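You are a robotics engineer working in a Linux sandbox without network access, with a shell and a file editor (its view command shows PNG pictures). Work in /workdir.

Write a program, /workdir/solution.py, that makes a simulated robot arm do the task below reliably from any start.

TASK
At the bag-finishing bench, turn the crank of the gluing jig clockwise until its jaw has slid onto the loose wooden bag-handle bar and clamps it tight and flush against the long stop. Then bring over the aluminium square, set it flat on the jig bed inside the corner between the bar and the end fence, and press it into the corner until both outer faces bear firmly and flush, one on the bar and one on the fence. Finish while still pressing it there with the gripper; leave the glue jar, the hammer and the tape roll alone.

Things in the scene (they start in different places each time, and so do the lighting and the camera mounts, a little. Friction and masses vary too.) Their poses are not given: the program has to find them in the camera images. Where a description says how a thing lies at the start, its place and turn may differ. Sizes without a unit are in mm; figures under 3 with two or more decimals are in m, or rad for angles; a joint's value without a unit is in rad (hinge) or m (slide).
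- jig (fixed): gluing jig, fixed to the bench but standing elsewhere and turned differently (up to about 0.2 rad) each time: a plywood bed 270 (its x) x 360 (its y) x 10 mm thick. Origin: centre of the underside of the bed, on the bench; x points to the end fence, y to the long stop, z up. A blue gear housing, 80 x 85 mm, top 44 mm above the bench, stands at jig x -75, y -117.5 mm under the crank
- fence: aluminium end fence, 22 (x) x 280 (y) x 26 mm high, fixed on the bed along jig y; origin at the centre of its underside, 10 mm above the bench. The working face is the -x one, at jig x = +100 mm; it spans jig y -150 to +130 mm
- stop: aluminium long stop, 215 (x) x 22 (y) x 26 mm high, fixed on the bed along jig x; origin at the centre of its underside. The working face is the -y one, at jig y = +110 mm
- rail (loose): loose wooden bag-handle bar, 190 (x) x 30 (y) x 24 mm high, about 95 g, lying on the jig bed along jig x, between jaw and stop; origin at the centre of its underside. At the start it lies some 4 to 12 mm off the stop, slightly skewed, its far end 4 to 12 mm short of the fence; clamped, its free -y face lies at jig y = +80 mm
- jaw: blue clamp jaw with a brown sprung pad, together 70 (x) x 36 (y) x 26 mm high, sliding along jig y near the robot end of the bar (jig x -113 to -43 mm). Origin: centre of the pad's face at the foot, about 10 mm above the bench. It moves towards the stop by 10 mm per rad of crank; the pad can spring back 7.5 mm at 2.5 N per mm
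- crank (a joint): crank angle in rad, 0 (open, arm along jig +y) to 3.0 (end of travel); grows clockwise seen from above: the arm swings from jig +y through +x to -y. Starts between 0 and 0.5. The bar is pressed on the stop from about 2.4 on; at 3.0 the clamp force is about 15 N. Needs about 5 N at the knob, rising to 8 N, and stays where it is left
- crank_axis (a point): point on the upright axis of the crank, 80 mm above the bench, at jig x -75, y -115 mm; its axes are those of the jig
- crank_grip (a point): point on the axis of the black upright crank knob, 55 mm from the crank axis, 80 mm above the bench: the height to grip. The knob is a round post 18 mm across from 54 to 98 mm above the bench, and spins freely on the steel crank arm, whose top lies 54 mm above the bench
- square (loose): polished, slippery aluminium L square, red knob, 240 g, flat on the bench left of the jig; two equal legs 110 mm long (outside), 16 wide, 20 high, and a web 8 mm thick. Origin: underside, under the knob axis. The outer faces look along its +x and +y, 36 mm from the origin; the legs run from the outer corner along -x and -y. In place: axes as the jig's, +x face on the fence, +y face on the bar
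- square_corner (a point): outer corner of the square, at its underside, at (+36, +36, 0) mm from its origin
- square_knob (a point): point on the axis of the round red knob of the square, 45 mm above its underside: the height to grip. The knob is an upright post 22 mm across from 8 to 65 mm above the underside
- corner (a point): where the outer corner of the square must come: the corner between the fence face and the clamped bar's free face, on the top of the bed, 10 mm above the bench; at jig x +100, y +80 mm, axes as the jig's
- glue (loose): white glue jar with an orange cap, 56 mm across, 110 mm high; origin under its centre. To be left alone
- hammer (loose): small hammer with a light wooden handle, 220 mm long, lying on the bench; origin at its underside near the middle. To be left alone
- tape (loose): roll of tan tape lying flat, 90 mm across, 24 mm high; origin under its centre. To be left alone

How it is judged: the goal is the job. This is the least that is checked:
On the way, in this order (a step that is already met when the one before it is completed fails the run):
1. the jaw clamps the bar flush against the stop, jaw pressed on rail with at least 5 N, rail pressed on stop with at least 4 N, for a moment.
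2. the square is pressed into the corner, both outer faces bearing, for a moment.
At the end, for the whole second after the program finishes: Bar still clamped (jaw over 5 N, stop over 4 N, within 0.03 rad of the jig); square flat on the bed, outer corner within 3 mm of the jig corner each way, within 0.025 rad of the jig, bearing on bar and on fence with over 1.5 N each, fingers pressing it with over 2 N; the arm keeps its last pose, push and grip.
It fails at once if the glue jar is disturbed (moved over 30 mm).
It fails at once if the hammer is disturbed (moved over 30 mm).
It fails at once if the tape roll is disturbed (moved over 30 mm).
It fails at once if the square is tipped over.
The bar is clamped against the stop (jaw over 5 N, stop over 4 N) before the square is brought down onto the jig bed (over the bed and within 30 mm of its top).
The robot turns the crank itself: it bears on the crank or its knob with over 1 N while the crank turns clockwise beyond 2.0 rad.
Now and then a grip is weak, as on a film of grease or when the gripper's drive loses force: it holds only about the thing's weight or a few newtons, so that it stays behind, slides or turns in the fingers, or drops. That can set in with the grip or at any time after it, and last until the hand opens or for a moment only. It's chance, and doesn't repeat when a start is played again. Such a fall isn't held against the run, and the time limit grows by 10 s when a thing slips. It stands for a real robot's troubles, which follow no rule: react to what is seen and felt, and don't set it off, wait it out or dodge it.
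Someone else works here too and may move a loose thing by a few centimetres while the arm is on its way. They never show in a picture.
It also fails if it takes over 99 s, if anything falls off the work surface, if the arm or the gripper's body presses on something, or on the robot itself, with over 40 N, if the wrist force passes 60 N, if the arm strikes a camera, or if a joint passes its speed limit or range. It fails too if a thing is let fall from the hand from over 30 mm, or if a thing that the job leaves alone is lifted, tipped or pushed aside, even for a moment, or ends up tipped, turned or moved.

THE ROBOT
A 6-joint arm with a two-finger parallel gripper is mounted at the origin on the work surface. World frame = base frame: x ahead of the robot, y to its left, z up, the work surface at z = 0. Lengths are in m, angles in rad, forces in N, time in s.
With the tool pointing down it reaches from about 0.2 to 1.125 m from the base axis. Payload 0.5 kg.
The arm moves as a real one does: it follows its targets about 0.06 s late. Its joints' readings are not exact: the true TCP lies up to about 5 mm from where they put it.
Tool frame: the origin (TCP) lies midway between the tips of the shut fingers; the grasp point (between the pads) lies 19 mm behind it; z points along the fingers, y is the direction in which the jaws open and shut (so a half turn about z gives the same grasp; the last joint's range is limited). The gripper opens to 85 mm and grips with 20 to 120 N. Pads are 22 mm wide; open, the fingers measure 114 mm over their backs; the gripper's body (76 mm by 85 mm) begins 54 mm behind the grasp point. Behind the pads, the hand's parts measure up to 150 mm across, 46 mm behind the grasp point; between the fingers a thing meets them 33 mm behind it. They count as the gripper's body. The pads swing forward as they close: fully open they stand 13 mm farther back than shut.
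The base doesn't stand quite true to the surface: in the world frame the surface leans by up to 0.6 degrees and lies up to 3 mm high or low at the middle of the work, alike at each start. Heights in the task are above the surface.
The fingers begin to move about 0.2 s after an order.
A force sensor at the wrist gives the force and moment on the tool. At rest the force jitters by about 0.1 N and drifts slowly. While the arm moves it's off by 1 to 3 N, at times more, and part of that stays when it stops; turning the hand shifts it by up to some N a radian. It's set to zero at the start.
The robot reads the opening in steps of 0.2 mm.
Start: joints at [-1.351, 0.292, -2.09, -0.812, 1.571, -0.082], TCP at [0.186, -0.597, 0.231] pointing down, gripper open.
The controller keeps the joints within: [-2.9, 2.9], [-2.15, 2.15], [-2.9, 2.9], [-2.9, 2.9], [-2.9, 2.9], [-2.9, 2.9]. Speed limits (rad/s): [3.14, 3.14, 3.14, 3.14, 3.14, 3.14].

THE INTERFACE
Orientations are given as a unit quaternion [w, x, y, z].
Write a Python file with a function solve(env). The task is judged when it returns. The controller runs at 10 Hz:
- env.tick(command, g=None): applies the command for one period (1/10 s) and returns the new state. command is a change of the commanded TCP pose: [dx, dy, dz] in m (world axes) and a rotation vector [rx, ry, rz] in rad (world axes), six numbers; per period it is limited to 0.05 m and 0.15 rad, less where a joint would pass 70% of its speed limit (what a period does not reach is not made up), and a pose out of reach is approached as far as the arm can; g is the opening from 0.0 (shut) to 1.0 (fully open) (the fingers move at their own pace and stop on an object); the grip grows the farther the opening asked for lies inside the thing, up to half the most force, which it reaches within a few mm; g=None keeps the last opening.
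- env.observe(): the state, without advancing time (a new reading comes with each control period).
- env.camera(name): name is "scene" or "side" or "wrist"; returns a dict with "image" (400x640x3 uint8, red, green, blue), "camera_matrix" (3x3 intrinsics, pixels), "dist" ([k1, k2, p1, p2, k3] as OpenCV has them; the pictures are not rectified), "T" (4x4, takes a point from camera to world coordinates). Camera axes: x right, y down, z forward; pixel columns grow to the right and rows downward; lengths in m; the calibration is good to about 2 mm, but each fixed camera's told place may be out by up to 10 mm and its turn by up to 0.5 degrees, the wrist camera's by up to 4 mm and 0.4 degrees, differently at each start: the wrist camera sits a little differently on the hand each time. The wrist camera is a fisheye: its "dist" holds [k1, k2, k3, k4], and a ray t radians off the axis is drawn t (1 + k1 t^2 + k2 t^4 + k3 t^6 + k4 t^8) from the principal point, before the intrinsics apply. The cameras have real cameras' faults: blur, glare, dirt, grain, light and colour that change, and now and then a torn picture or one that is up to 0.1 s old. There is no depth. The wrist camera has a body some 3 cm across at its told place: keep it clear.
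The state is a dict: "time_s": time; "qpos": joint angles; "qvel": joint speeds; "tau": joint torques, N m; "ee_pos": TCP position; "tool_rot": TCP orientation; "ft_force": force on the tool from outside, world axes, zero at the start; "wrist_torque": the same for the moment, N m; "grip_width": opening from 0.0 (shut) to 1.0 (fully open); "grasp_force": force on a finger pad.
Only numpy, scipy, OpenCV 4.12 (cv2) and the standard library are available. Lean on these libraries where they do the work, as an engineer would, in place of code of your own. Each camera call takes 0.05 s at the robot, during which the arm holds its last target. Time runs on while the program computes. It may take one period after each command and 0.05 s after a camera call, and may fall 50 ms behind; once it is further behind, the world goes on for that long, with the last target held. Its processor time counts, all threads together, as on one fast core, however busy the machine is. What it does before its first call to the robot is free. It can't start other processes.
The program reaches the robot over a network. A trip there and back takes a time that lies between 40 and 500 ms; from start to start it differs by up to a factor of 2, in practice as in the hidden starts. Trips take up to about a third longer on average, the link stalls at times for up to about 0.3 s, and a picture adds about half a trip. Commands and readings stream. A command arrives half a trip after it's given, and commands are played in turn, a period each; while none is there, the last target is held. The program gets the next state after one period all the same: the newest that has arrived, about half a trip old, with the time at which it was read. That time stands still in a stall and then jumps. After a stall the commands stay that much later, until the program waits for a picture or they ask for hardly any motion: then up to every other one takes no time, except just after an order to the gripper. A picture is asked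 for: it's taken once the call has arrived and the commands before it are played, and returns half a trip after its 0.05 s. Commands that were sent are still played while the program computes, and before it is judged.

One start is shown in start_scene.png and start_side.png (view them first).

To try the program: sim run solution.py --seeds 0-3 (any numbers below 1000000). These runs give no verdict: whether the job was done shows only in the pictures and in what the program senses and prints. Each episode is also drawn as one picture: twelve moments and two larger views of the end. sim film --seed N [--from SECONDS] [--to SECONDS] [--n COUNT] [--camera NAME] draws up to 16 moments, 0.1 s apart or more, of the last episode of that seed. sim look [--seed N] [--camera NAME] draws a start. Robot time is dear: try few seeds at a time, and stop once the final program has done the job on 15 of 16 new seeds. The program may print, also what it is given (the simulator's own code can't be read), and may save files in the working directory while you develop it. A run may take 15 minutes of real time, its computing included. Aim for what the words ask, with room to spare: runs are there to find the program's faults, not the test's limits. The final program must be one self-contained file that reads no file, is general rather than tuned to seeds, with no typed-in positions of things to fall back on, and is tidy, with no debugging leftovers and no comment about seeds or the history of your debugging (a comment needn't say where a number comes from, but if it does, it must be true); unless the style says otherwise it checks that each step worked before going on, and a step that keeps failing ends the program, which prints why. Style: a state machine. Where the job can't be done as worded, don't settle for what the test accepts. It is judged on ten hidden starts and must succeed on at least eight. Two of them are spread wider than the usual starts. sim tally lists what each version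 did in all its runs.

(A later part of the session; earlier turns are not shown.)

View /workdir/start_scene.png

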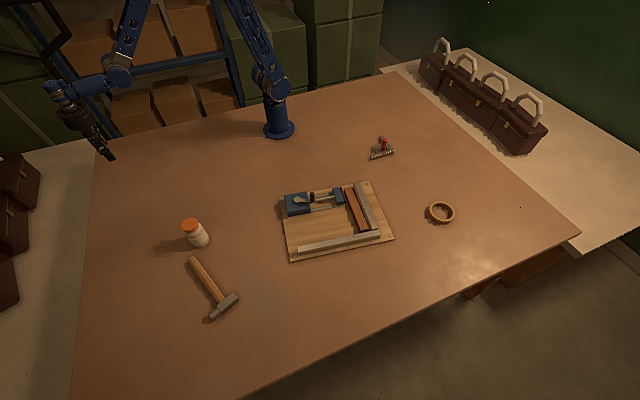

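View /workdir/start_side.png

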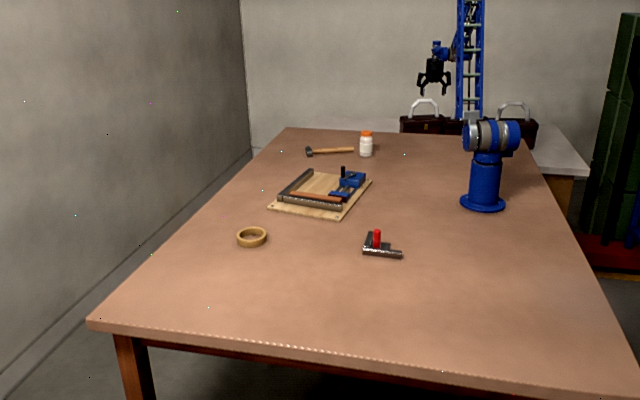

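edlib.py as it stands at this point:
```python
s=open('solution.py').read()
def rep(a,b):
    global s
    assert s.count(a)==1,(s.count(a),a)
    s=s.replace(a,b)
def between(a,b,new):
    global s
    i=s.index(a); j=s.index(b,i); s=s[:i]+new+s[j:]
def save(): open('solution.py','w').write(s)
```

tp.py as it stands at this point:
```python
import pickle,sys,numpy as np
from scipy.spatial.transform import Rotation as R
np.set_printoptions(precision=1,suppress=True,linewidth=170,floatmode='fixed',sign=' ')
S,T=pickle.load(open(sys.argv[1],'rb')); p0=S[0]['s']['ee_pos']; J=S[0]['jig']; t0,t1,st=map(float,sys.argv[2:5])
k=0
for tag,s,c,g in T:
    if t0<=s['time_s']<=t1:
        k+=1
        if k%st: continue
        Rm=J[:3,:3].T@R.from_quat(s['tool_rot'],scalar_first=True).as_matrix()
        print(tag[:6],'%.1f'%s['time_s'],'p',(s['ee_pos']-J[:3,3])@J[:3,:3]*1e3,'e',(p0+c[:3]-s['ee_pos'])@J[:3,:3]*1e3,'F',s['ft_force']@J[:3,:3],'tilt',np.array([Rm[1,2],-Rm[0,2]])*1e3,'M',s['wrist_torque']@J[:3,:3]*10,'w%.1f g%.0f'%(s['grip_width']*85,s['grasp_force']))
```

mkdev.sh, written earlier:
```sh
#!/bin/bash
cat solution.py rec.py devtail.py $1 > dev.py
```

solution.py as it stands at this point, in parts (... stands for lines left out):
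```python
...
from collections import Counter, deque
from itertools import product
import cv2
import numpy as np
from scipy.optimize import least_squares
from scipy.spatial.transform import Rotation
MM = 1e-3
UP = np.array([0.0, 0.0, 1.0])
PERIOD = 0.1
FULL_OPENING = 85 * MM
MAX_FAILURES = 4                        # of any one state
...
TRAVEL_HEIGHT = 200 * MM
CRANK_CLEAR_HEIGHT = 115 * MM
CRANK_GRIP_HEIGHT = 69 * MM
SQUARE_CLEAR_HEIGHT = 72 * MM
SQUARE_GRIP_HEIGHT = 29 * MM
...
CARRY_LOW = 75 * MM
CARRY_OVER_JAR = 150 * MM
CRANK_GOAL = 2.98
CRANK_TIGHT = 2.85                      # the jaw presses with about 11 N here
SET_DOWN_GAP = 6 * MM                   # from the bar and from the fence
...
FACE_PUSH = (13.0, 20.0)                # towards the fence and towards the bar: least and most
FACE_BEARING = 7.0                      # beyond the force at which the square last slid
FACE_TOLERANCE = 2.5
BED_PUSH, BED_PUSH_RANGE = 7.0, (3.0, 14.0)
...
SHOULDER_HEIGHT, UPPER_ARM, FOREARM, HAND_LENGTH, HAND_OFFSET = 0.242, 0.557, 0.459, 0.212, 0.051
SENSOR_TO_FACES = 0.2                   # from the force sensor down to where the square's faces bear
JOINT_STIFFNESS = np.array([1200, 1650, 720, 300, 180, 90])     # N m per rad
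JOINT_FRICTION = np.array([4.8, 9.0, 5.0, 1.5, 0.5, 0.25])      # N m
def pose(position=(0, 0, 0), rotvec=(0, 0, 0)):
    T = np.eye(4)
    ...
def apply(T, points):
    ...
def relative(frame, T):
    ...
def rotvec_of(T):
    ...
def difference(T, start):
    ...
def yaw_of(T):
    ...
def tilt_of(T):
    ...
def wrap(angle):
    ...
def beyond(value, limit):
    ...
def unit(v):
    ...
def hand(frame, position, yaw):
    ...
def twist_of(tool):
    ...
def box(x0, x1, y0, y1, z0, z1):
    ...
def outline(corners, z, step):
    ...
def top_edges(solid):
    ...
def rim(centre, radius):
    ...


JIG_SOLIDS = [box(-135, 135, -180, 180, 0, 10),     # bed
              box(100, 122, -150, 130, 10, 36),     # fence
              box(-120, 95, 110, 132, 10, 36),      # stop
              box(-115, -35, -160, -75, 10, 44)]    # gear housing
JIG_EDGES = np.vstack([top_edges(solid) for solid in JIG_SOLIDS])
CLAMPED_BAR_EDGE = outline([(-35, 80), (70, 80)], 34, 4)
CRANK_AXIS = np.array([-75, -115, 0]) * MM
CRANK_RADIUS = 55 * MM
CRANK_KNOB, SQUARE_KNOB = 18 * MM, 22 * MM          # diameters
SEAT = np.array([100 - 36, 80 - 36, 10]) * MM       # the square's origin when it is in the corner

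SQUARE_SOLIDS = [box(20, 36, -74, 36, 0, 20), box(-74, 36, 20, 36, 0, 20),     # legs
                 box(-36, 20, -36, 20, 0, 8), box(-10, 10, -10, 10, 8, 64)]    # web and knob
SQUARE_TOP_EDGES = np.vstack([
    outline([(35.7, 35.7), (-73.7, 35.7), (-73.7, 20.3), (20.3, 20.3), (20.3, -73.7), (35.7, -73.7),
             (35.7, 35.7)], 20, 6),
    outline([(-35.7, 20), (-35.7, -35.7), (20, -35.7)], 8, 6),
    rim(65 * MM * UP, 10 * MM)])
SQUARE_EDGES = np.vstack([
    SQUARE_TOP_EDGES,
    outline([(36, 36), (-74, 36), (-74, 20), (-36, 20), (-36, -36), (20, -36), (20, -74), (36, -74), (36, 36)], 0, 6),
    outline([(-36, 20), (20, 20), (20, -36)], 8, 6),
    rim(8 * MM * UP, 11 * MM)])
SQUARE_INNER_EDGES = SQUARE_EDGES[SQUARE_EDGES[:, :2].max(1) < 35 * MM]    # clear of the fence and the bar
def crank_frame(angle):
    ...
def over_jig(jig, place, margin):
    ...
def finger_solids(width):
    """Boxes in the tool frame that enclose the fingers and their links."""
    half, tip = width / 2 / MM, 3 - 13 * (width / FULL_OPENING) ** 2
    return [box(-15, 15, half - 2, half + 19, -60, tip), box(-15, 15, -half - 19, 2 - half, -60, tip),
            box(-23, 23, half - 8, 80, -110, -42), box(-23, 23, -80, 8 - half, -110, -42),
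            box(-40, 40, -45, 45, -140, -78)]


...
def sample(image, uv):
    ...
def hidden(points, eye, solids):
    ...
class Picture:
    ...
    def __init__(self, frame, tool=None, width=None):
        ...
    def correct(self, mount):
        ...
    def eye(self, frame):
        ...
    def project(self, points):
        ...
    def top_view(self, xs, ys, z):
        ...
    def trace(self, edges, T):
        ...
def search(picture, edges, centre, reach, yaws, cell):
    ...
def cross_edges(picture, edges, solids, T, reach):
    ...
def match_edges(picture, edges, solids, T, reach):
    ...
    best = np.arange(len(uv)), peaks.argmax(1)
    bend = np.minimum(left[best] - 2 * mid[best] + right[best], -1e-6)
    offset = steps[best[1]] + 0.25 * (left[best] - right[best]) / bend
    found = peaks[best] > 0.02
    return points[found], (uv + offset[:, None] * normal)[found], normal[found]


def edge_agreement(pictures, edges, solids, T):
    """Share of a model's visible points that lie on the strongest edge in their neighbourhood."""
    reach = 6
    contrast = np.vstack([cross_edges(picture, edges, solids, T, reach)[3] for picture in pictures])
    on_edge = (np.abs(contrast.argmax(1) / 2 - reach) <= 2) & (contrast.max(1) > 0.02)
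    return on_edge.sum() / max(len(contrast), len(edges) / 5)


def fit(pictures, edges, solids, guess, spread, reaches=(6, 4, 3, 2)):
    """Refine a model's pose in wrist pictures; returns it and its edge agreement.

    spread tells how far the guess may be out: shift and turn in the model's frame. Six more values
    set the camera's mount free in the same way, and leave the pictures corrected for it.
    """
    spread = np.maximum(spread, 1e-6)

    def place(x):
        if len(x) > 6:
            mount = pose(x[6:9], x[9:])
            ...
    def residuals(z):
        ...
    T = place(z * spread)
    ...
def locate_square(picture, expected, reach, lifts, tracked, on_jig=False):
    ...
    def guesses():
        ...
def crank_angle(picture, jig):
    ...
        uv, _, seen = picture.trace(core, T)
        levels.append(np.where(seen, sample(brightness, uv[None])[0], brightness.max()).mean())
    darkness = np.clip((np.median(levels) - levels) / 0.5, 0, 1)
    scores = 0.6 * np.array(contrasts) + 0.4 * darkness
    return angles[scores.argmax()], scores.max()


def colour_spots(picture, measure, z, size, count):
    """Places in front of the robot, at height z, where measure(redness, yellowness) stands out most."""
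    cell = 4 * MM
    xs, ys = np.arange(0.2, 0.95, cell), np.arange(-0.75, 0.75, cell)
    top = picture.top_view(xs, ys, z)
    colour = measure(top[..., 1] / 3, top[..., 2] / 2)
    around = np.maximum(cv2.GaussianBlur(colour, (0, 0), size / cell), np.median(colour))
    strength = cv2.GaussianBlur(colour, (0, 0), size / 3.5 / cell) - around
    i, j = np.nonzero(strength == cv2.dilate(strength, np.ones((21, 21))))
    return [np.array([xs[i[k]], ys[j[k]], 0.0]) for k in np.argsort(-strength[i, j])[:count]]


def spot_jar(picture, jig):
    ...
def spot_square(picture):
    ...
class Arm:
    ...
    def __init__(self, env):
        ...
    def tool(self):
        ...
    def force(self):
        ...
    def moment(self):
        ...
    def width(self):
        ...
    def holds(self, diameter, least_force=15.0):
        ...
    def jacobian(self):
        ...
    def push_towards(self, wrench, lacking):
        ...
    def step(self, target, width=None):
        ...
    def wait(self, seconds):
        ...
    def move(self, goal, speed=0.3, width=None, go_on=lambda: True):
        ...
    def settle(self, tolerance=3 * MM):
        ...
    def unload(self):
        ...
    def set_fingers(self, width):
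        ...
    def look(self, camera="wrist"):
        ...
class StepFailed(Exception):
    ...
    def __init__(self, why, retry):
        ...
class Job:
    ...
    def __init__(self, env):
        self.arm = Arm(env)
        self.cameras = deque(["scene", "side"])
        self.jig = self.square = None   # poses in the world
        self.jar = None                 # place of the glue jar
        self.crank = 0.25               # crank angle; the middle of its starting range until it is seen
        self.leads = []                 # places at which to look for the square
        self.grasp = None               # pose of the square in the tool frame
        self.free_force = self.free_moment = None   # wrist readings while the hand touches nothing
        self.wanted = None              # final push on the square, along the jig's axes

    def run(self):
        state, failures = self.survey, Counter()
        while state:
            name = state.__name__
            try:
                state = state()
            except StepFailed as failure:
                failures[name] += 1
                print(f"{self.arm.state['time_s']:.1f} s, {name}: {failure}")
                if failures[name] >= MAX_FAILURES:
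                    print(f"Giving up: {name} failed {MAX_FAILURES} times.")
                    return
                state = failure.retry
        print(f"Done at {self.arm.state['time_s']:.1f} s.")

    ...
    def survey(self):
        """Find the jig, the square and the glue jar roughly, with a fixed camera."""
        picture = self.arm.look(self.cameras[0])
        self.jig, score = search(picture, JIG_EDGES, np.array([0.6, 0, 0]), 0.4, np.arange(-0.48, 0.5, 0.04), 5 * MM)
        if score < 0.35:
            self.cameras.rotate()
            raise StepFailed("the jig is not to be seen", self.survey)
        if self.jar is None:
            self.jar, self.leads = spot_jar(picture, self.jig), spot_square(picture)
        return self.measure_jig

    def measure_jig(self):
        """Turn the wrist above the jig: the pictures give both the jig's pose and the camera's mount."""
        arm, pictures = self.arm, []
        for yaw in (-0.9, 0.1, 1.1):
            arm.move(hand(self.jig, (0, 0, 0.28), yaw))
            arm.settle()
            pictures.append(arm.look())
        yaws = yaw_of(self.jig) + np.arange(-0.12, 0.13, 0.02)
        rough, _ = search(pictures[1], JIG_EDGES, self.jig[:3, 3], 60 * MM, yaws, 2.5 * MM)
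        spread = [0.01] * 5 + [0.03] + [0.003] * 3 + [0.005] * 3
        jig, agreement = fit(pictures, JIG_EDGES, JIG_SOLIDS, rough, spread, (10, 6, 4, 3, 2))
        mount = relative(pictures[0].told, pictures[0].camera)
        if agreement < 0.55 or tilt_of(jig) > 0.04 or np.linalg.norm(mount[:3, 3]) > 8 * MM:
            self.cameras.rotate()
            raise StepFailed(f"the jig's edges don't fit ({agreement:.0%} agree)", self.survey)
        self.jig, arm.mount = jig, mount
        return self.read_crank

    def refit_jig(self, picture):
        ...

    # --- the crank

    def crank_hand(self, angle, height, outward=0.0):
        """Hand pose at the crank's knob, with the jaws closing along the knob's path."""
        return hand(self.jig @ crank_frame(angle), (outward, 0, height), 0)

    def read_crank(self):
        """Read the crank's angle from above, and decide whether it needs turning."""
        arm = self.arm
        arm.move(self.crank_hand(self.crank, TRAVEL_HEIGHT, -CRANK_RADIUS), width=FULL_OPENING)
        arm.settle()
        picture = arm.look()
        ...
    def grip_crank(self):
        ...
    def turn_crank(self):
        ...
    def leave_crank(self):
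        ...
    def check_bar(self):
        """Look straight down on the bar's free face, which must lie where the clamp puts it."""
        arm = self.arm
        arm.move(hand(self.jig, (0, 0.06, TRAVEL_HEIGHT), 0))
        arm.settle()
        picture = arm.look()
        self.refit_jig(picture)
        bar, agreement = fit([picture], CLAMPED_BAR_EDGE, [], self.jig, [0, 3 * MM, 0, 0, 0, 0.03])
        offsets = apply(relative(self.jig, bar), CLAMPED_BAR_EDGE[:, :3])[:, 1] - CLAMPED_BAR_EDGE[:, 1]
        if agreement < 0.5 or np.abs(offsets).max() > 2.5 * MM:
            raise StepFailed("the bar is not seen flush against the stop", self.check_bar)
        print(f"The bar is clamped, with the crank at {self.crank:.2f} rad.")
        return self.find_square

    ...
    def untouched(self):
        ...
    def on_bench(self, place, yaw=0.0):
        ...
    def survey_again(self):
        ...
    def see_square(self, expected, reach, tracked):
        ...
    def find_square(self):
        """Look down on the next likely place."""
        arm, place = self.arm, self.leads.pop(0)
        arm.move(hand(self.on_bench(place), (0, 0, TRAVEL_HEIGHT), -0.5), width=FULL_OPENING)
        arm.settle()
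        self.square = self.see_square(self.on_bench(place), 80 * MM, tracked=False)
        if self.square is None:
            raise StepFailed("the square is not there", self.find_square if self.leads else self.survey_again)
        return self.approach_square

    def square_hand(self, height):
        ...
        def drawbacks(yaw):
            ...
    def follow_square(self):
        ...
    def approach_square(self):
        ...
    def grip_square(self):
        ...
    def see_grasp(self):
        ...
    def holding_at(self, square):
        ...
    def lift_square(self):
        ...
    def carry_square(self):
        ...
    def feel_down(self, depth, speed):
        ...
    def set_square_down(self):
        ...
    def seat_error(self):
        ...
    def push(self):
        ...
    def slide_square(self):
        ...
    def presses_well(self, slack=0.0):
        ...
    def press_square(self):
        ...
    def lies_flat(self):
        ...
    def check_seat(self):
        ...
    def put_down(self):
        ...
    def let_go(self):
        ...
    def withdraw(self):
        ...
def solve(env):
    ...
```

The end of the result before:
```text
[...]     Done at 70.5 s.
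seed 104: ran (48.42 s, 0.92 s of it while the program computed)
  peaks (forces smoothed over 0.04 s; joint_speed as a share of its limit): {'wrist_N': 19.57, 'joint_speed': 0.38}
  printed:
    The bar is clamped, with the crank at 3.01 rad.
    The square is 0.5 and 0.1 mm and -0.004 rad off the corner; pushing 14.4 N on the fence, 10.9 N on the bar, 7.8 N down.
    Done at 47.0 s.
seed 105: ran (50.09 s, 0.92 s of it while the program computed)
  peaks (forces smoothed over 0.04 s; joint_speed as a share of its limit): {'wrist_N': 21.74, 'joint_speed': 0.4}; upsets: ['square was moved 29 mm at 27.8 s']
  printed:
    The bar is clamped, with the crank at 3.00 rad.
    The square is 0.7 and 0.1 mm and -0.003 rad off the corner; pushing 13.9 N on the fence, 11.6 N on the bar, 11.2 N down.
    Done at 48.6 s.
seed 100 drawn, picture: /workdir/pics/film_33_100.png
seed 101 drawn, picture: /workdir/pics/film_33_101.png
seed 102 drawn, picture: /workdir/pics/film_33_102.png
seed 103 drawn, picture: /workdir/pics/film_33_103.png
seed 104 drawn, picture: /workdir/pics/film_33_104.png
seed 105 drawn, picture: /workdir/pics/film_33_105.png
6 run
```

```bash
cd /workdir; ./mkdev.sh; sim run dev.py --seeds 101 | grep -E "check_bar|saved"; f=$(ls -t data/d_*|head -1); cat > t9.py <<'E'
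import pickle,sys
from solution import *
ims=[]
for f in sys.argv[1:]:
    S,T=pickle.load(open(f,'rb')); M=S[0]['mount']; J=S[0]['jig']; c=[c for c in S if c['tag']=='check_bar'][0]
    s=c['s']; tool=pose(s['ee_pos'],Rotation.from_quat(s['tool_rot'],scalar_first=True).as_rotvec())
    p=Picture(c,tool,s['grip_width']*.085).correct(M)
    im=cv2.resize(c['image'],None,fx=3,fy=3,interpolation=cv2.INTER_CUBIC)
    for u in (p.project(apply(J,CLAMPED_BAR_EDGE[:,:3]))+.5)*3: cv2.circle(im,tuple(int(a) for a in u),1,(0,255,0),-1)
    ims.append(im[:1000,600:1400])
cv2.imwrite('o.png',np.hstack(ims)[...,::-1])
E
python3 t9.py $f
```

View /workdir/o.png

```text
     26.5 check_bar  jig 0.97[ 1.   0.5 -0.1 -0. ] | bar 0.31[-0.   0.6  0.  -5. ]
    26.5 s, check_bar: the bar is not seen flush against the stop
     27.3 check_bar  jig 0.99[ 0.  0. -0. -0.] | bar 0.12[-0.   0.4  0.   0.8]
    27.3 s, check_bar: the bar is not seen flush against the stop
     28.0 check_bar  jig 0.99[-0. -0. -0. -0.] | bar 0.23[ 0.   0.4 -0.   2.3]
    28.0 s, check_bar: the bar is not seen flush against the stop
     28.8 check_bar  jig 0.99[ 0.  0. -0. -0.] | bar 0.19[-0.   0.4 -0.   2. ]
    28.8 s, check_bar: the bar is not seen flush against the stop
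    Giving up: check_bar failed 4 times.
    saved data/d_08730.pkl
```

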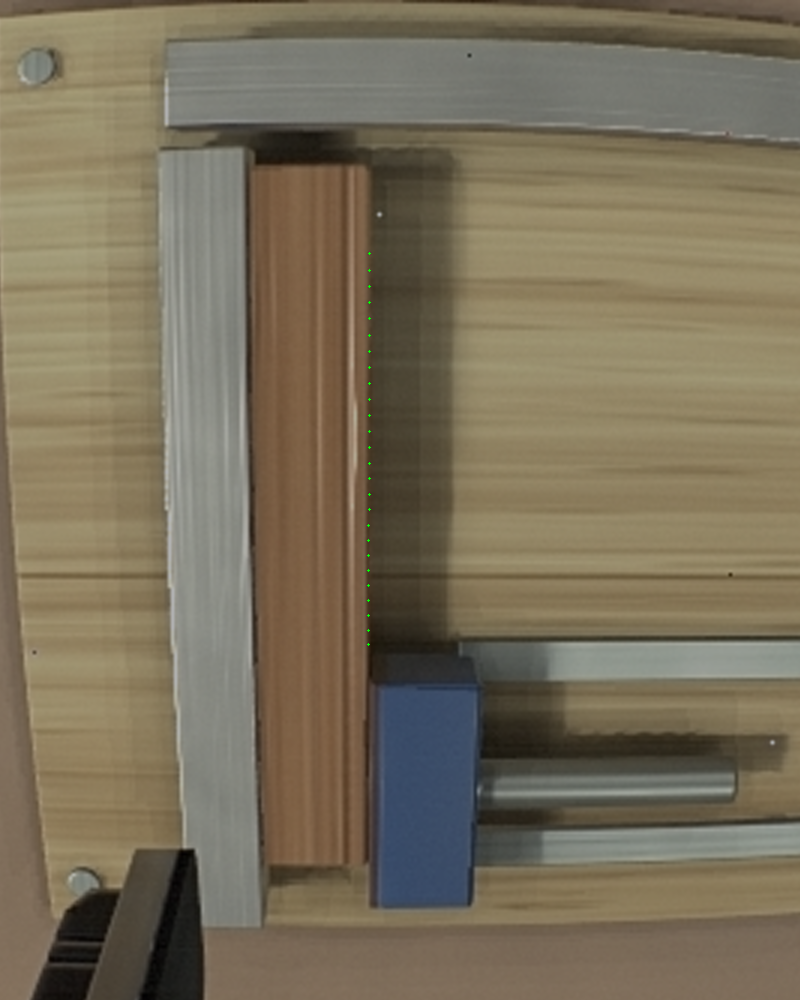

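```bash
cd /workdir; cat > ed9.py <<'E'
from edlib import *
rep("CLAMPED_BAR_EDGE = outline([(-35, 80), (70, 80)], 34, 4)\n","BAR_FACE, BAR_TOP = 80 * MM, 34 * MM                # the clamped bar's free face (y) and its top (z)\n")
rep('''def colour_spots(''','''def bar_offset(picture, jig):
    """How far the worse half of the bar lies from its clamped place, by where its red-brown begins."""
    xs, across = np.linspace(-35, 70, 40) * MM, np.arange(-24, 26, 0.5) * MM
    grid = np.stack(np.meshgrid(xs, BAR_FACE + across, [BAR_TOP], indexing="ij"), -1)[:, :, 0]
    offsets = []
    for half in np.split(sample(picture.tones, picture.project(apply(jig, grid)))[..., 1], 2):
        redness = np.median(half, 0)
        bed, bar = np.median(redness[across < -12 * MM]), np.median(redness[across > 8 * MM])
        begins = across[np.cumsum(redness - (bed + bar) / 2).argmin()]
        offsets.append(abs(begins) if bar > bed + 0.1 else np.inf)
    return max(offsets)


def colour_spots(''')
between("        bar, agreement = fit([picture], CLAMPED",'            raise StepFailed("the bar is not','''        if bar_offset(picture, self.jig) > 2.5 * MM:
''')
rep("hand(self.jig, (0, 0.06, TRAVEL_HEIGHT), 0)",'hand(self.jig, (-0.035 * self.failures["check_bar"], 0.06, TRAVEL_HEIGHT), 0)')
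rep('''where the clamp puts it."""''','''where the clamp puts it.

        Each new try looks from another place, in case glare was in the way.
        """''')
rep("state, failures = self.survey, Counter()","state = self.survey")
rep("                failures[name] += 1","                self.failures[name] += 1")
rep("if failures[name] >=","if self.failures[name] >=")
rep('''        self.cameras = deque''','''        self.failures = Counter()       # by state
        self.cameras = deque''')
save()
E
python3 ed9.py; cat > t9.py <<'E'
import pickle,glob
from solution import *
for f in glob.glob('data/d_*'):
    S,T=pickle.load(open(f,'rb')); M=S[0]['mount']; J=S[0]['jig']; o=[]
    for c in [c for c in S if c['tag']=='check_bar'][:1]+[c for c in S if c['tag']=='measure_jig'][1:2]:
        s=c['s']; tool=pose(s['ee_pos'],Rotation.from_quat(s['tool_rot'],scalar_first=True).as_rotvec())
        p=Picture(c,tool,s['grip_width']*.085).correct(M); o.append(round(bar_offset(p,J)*1e3,1))
    print(f,'clamped/unclamped',*o)
E
python3 t9.py
```

```text
data/d_28297.pkl clamped/unclamped 0.5 11.0
data/d_06678.pkl clamped/unclamped 1.0 8.0
data/d_49218.pkl clamped/unclamped 0.5 7.5
data/d_81737.pkl clamped/unclamped 1.0 12.0
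data/d_39199.pkl clamped/unclamped 0.5 14.0
data/d_19783.pkl clamped/unclamped 1.5 13.0
data/d_24608.pkl clamped/unclamped 0.5 5.0
data/d_72624.pkl clamped/unclamped 1.0 inf
data/d_96361.pkl clamped/unclamped 1.0 14.5
data/d_54469.pkl clamped/unclamped 1.0 10.5
data/d_01910.pkl clamped/unclamped 1.0 11.5
data/d_08730.pkl clamped/unclamped 1.0 7.0
data/d_94640.pkl clamped/unclamped 1.5 inf
data/d_12851.pkl clamped/unclamped 1.5 13.0
data/d_95893.pkl clamped/unclamped 0.5 11.5
data/d_11118.pkl clamped/unclamped 1.0 7.0
data/d_51453.pkl clamped/unclamped 1.5 7.0
```

```bash
cd /workdir; cat > ed10.py <<'E'
from edlib import *
rep("bar_offset(picture, self.jig) > 2.5 * MM","bar_offset(picture, self.jig) > 3 * MM")
rep("(0, 0, TRAVEL_HEIGHT), -0.5)","(0, 0, TRAVEL_HEIGHT), yaw_of(arm.target))")
save()
E
python3 ed10.py; a=$(sim film --seed 100 --from 33 --to 35.5 --n 4 --camera wrist | awk '{print $2}'); b=$(sim film --seed 103 --from 36 --to 38.5 --n 4 --camera wrist| awk '{print $2}'); python3 -c "
import cv2,numpy as np; cv2.imwrite('o.png',np.vstack([cv2.imread('$a'),cv2.imread('$b')]))"
```

View /workdir/o.png

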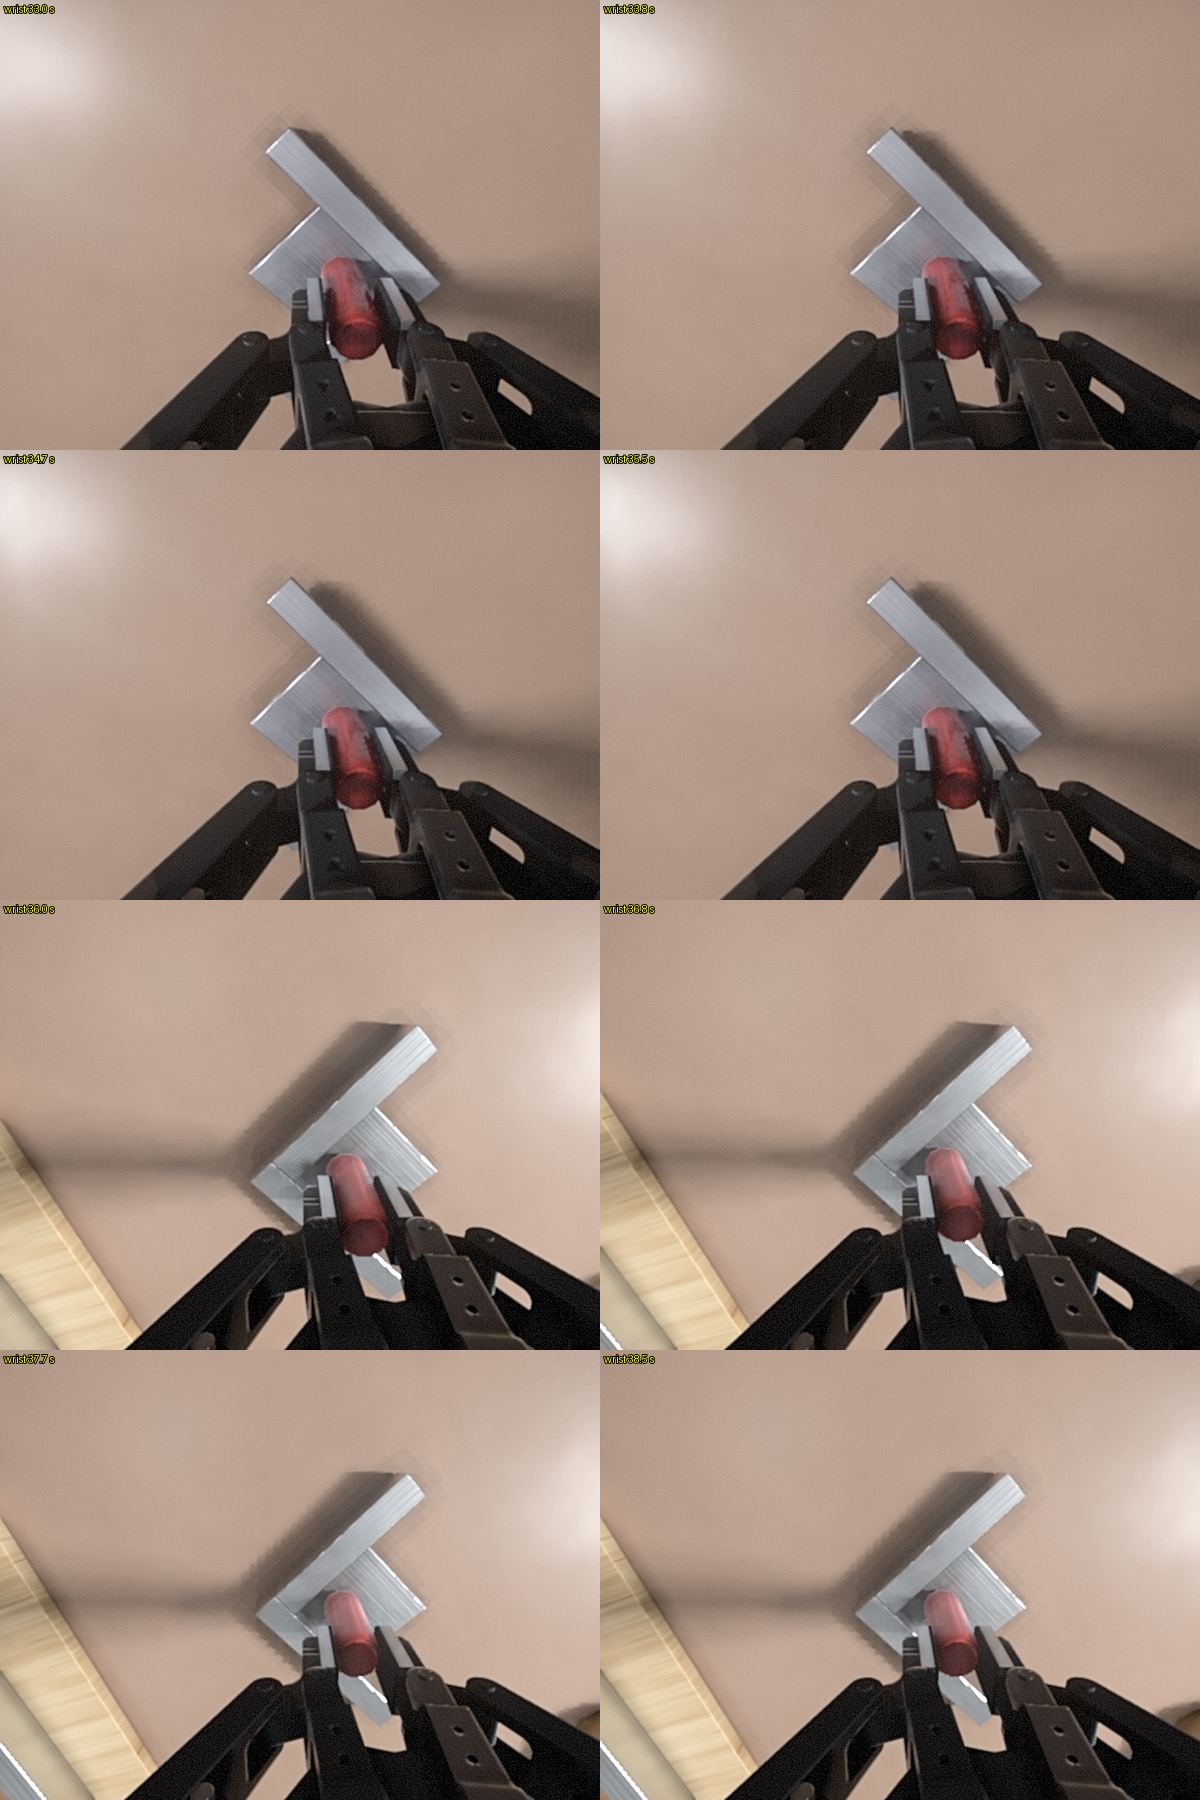

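```bash
cd /workdir; sim film --seed 100 --from 33 --to 35.5 --n 4 --camera wrist >/dev/null; ./mkdev.sh; sim run dev.py --seeds 100 | grep -vE "_crank|drawn"
```

```text
seed 100: ran (55.88 s, 1.83 s of it while the program computed)
  peaks (forces smoothed over 0.04 s; joint_speed as a share of its limit): {'wrist_N': 19.41, 'joint_speed': 0.4}
  printed:
     0.1 survey jar [ 484. -426.] leads [array([440., 354.]), array([ 800., -370.])] 
     7.6 measure_jig  jig 0.85[ 2.3  0.1  2.5 -8.9]
    The bar is clamped, with the crank at 3.00 rad.
     25.2 check_bar  jig 0.96[-0.3  1.6  0.  -0. ]
     27.9 find_square  sq 0.82[ 0.6  0.8 -0.3 11.3]
     29.8 approach_square  sq 0.90[ 0.4  0.  -0.6 -2.7]
     33.1 grip_square yaw -1.53 at [-133.7  424.    -1.2] sq 0.64[ 0.  -0.3 -0.2 -0.2] | sq 0.64[ 2.  -0.3 -1.3  8.4]
    33.1 s, grip_square: no firm grip on the square's knob
     36.4 find_square  sq 0.92[ 0.3  0.2 -0.7 10.5]
     38.1 approach_square  sq 0.87[ 0.1 -0.2 -0.6 -4.5] | sq 0.88[ 0.2 -0.2 -1.5  5.7]
     41.3 grip_square yaw -1.53 at [-133.4  423.6   -1.5] sq 0.62[ 0.  -0.2 -0.2  2.2] | sq 0.62[ 0.  -0.2 -1.5  8.5]
     42.7 lift_square  sq 0.64[-0.3 -0.2 -0.1 -2.1] | sq 0.64[-0.3 -0.2 -0.1  6.5] | sq 0.23[-0.6  0.7  0.8  9.1] | sq 0.57[-2.9  1.8  6.7  8.5] | sq 0.65[-0.3 -0.1 -0.1 -2.1] | sq 0.64[-0.3 -0.1 -0.1  6.9] | sq 0.20[-0.5 -0.5 -2.1 12.1] | sq 0.18[-0.2  1.7  1.5 -4.5]
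     46.9 carry_square  sq 0.67[0.5 0.4 0.3 3.5] | sq 0.66[0.4 0.4 0.4 6.7] | sq 0.29[-1.3 -1.8 -4.2  0.2] | sq 0.65[-5.7  2.8 11.2  1.4]
     51.9 set_square_down err [-5.4 -6.7 -1.7] rot [ 2.1 -0.7 -0.1] push [ 2.4 -0.3 -8.7] Mz -0.02 sq 0.70[-0.  -0.1 -0.2  1. ] | sq 0.70[ 1.9  0.3 -0.1 53.1] | sq 0.67[-4.5  3.  11.5  3.2] | sq 0.28[-0.2  0.1  0.3 -3.6]
     52.9 slide_square err [-0.8 -0.8 -1.7] rot [ 0.6  0.9 -3.1] push [ 0.9  2.1 -7.1] Mz -0.04 
     53.6 press_square err [ 0.3 -0.3 -1.5] rot [-1.8  1.4 -2.5] push [10.7 10.9 -9.1] Mz 0.06 want [13.  13.3 -7. ] 
    The square is 0.3 and -0.0 mm and -0.000 rad off the corner; pushing 13.5 N on the fence, 12.0 N on the bar, 10.3 N down.
     54.5 check_seat err [ 0.6 -0.1 -1.2] rot [-1.7  1.5 -2.5] push [ 13.5  12.  -10.3] Mz 0.05 jig 0.94[-0.3 -0.2 -0.3 -0. ] | sqi 0.77[ 0.3 -0.   0.2 -0.4]
    Done at 54.5 s.
    saved data/d_68033.pkl
1 run
```

```bash
cd /workdir; python3 tp.py data/d_68033.pkl 32.3 33.8 1 | cut -c1-12,110-170; cat > t10.py <<'E'
import pickle,sys
from solution import *
ims=[]
for f,tag,k in [('data/d_68033.pkl','lift_square',0),('data/d_68033.pkl','check_seat',0),('data/d_11118.pkl','approach_square',0)]:
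    S,T=pickle.load(open(f,'rb')); M=S[0]['mount']; J=S[0]['jig']; c=[c for c in S if c['tag']==tag][k]
    s=c['s']; tool=pose(s['ee_pos'],Rotation.from_quat(s['tool_rot'],scalar_first=True).as_rotvec())
    p=Picture(c,tool,s['grip_width']*.085).correct(M)
    e=relative(J,tool)[:3,3]; E=SQUARE_INNER_EDGES if tag=='check_seat' else SQUARE_EDGES
    Q,q=locate_square(p,J@pose(e-[0,0,.03 if tag!='approach_square' else .084]),.02,[0],False,tag=='check_seat'); print(q)
    _,uv,n,con=cross_edges(p,E,SQUARE_SOLIDS,Q,6); ok=(np.abs(con.argmax(1)/2-6)<=2)&(con.max(1)>.02)
    im=cv2.resize(c['image'],None,fx=3,fy=3,interpolation=cv2.INTER_CUBIC)
    for u,o in zip((uv+.5)*3,ok): cv2.circle(im,tuple(int(a) for a in u),2,(0,255,0) if o else (0,0,255),-1)
    ims.append(im[150:1150,750:1550])
cv2.imwrite('o.png',np.hstack(ims)[...,::-1])
E
python3 t10.py
```

View /workdir/o.png

```text
grip_s 32.3 ] w67.6 g0
grip_s 32.4 ] w53.4 g0
grip_s 32.5 ] w38.2 g0
grip_s 32.6 ] w24.4 g0
grip_s 32.7 ] w20.2 g59
grip_s 32.8 ] w20.2 g59
grip_s 32.9 ] w21.5 g10
grip_s 33.0 ] w21.5 g7
grip_s 33.1 ] w21.5 g7
let_go 33.2 ] w21.5 g7
let_go 33.3 ] w21.5 g7
let_go 33.4 ] w21.5 g7
let_go 33.5 ] w21.5 g7
let_go 33.6 ] w21.5 g7
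let_go 33.7 ] w21.5 g7
0.654320987654321
0.7727272727272727
0.7661290322580645
```

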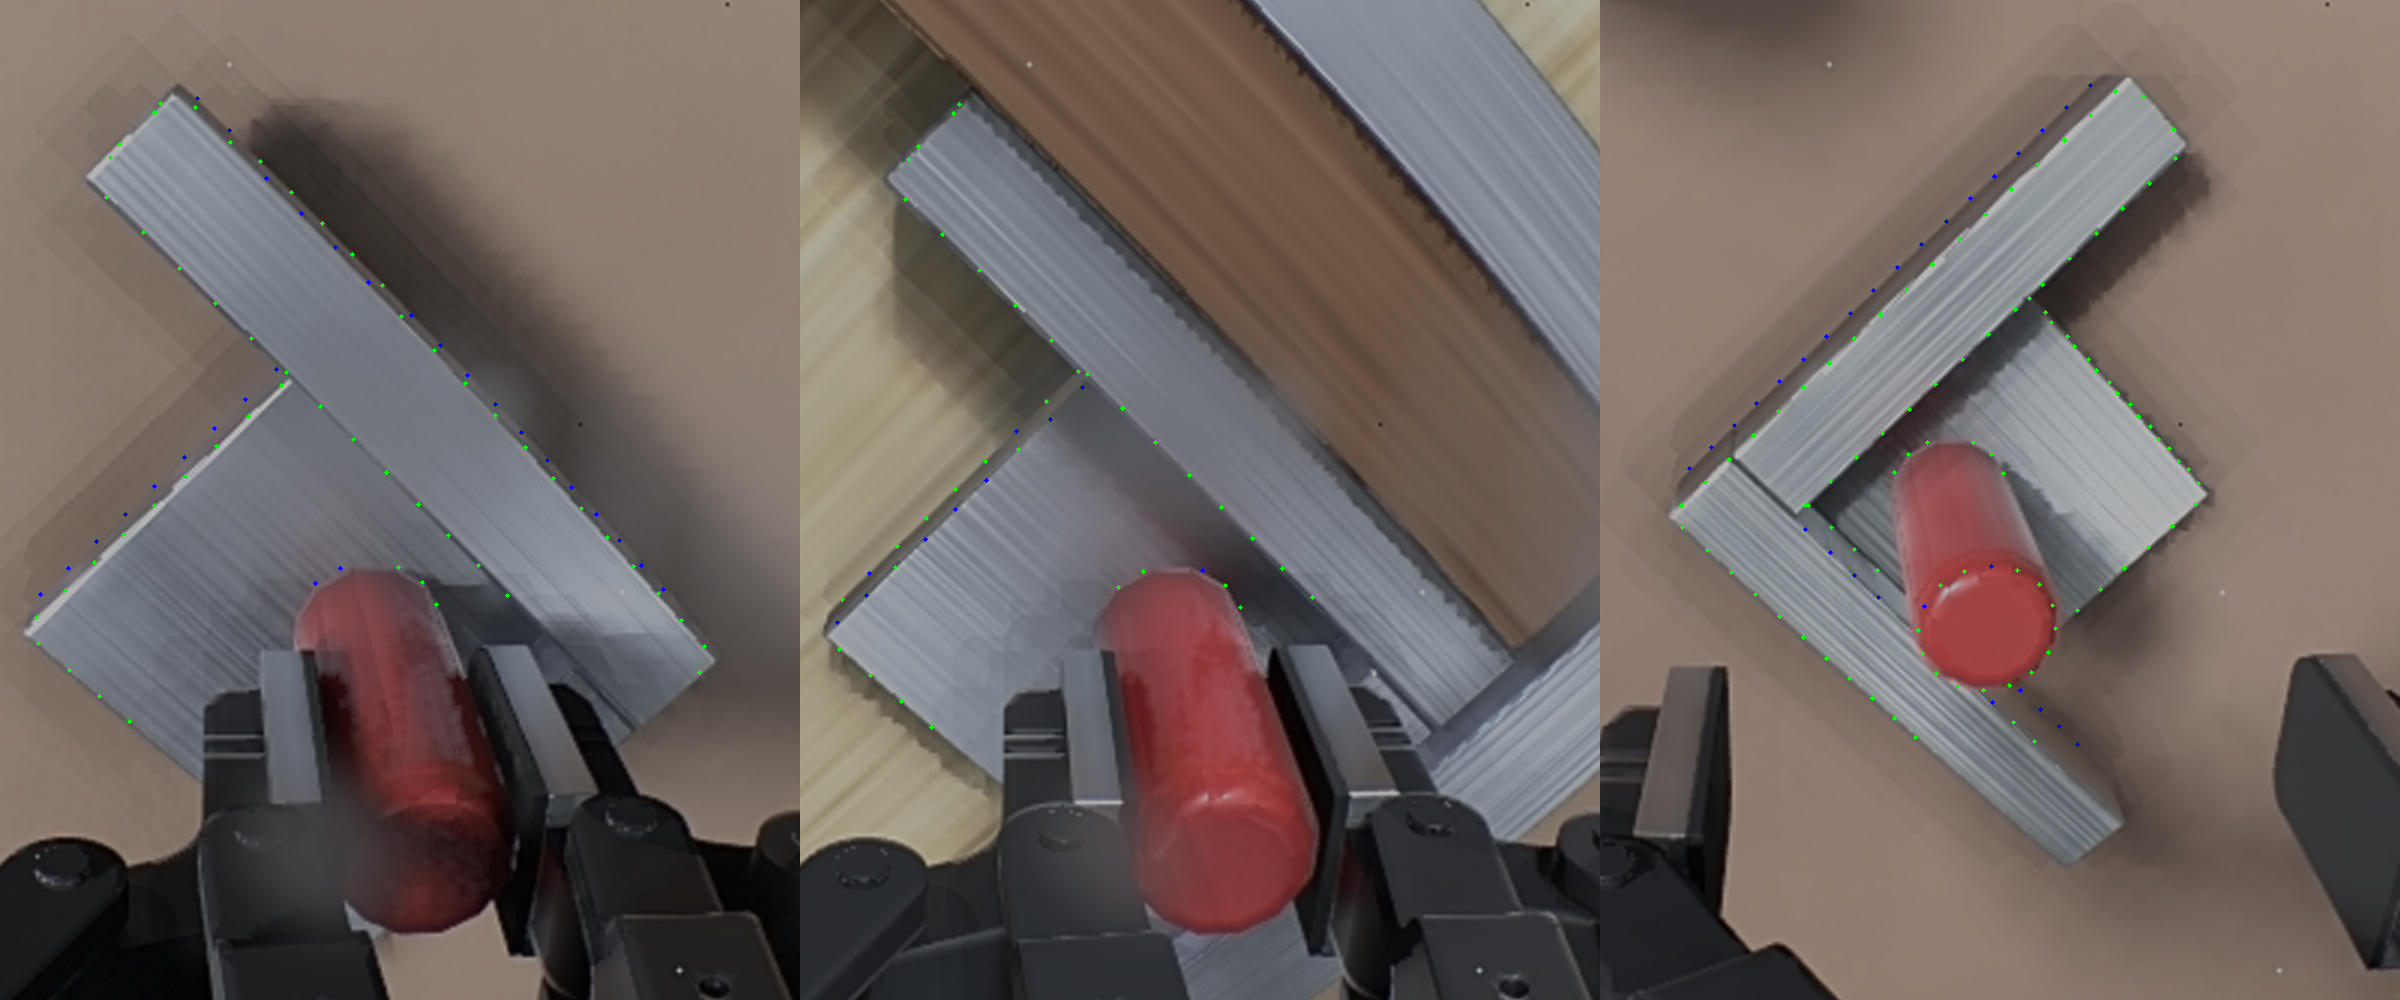

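```bash
cd /workdir; cat > ed11.py <<'E'
from edlib import *
between("def edge_agreement(","def fit(",'''def edge_agreement(pictures, edges, solids, T):
    """Share of a model's visible points whose strongest nearby edge is one that the model predicts."""
    reach, verdicts = 6, []
    for picture in pictures:
        _, uv, normal, contrast = cross_edges(picture, edges, solids, T, reach)
        strongest = uv + (contrast.argmax(1)[:, None] / 2 - reach) * normal
        apart = strongest[:, None] - uv
        predicted = ((np.abs((apart * normal).sum(-1)) < 2.1) & (np.linalg.norm(apart, axis=-1) < 12)
                     & (np.abs(normal @ normal.T) > 0.95))
        verdicts.extend(predicted.any(1) & (contrast.max(1) > 0.02))
    return sum(verdicts) / max(len(verdicts), len(edges) / 5)


''')
rep("box(-23, 23, half - 8, 80, -110, -42), box(-23, 23, -80, 8 - half, -110, -42)","box(-22, 22, half, 80, -110, -45), box(-22, 22, -80, -half, -110, -45)")
save()
E
python3 ed11.py; cat > t11.py <<'E'
import pickle,glob
from solution import *
from collections import defaultdict
np.set_printoptions(precision=2,suppress=True,linewidth=170)
R=defaultdict(list)
for f in sorted(glob.glob('data/d_*')):
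    S,T=pickle.load(open(f,'rb')); M=S[0]['mount']; J=S[0]['jig']
    for c in S:
        if c['name']!='wrist': continue
        s=c['s']; tool=pose(s['ee_pos'],Rotation.from_quat(s['tool_rot'],scalar_first=True).as_rotvec())
        p=Picture(c,tool,s['grip_width']*.085).correct(M); t=c['tag']; e=relative(J,tool)[:3,3]
        if t in('measure_jig','read_crank'):
            R['jig'].append(edge_agreement([p],JIG_EDGES,JIG_SOLIDS,J)); R['jig wrong'].append(fit([p],JIG_EDGES,JIG_SOLIDS,J@pose([.02,.02,0]),[.002,.002,.0002,0,0,0],(4,3,2))[1])
        if t in('find_square','approach_square','grip_square'):
            on=abs(e[1])<.2; R[t].append(locate_square(p,J@pose(e*[1,1,0]),.08,[0,.01,.022,.035] if on else [0],False,on)[1])
            if t=='find_square': R['empty'].append(locate_square(p,J@pose(e*[1,1,0]+[.0,.16,0]),.03,[0],False,False)[1])
        if t in('lift_square','carry_square','set_square_down'):
            G=[tool@np.linalg.inv(hand(np.eye(4),(0,0,.030),y*np.pi/4)) for y in(-1,3,1)]
            F=lambda g:fit([p],SQUARE_EDGES,SQUARE_SOLIDS,g,[.002,.002,.0007,0,0,.02],(8,5,3,2))[1]
            q=[F(g) for g in G]; g=G[np.argmax(q)]
            if max(q)<.8: print(f,t,q)
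            R['held'].append(max(q)); R['held z16'].append(F(g@pose([0,0,.016])))
            H,a=locate_square(p,g@pose([0,0,.016]),.016,(0,-.012,-.024),True); R['z16 found mm'].append(relative(g,H)[2,3]*1e3)
            H,a=locate_square(p,g,.016,(0,-.012,-.024),True); R['z0 found mm'].append(relative(g,H)[2,3]*1e3)
        if t=='check_seat':
            F=lambda d:fit([p],SQUARE_INNER_EDGES,SQUARE_SOLIDS,J@pose(SEAT+d),[.003,.003,.0007,0,0,.03],(10,6,3,2))
            R['seat'].append(F(0)[1])
            for d in([.006,0,0],[0,.006,0]):
                Q,a=F(np.array(d)); R['seat 6mm off passes'].append(a>.65 and abs(relative(J@pose(SEAT+d),Q)[:2,3]).max()<.0025)
for k,v in R.items(): print(k,len(v),np.percentile(np.array(v,float),[0,5,50,95,100]))
E
OMP_NUM_THREADS=1 python3 t11.py
```

```text
data/d_12851.pkl lift_square [np.float64(0.6027397260273972), np.float64(0.5061728395061729), np.float64(0.4666666666666667)]
data/d_12851.pkl lift_square [np.float64(0.6301369863013698), np.float64(0.525), np.float64(0.5)]
jig 91 [0.87 0.89 0.95 0.99 1.  ]
jig wrong 91 [0.14 0.18 0.32 0.42 0.58]
find_square 24 [0.9  0.96 0.99 1.   1.  ]
empty 24 [0.   0.   0.   0.14 0.16]
approach_square 26 [0.81 0.9  0.95 0.99 0.99]
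grip_square 24 [0.82 0.92 0.95 0.98 0.99]
held 54 [0.6  0.84 0.97 1.   1.  ]
held z16 54 [0.34 0.36 0.58 0.78 0.82]
z16 found mm 54 [-17.38  -6.19  -0.22   1.21  14.36]
z0 found mm 54 [-17.85  -3.41  -0.12   0.63   0.93]
seat 19 [0.92 0.94 0.95 0.98 1.  ]
seat 6mm off passes 38 [0.  0.  0.5 1.  1. ]
```

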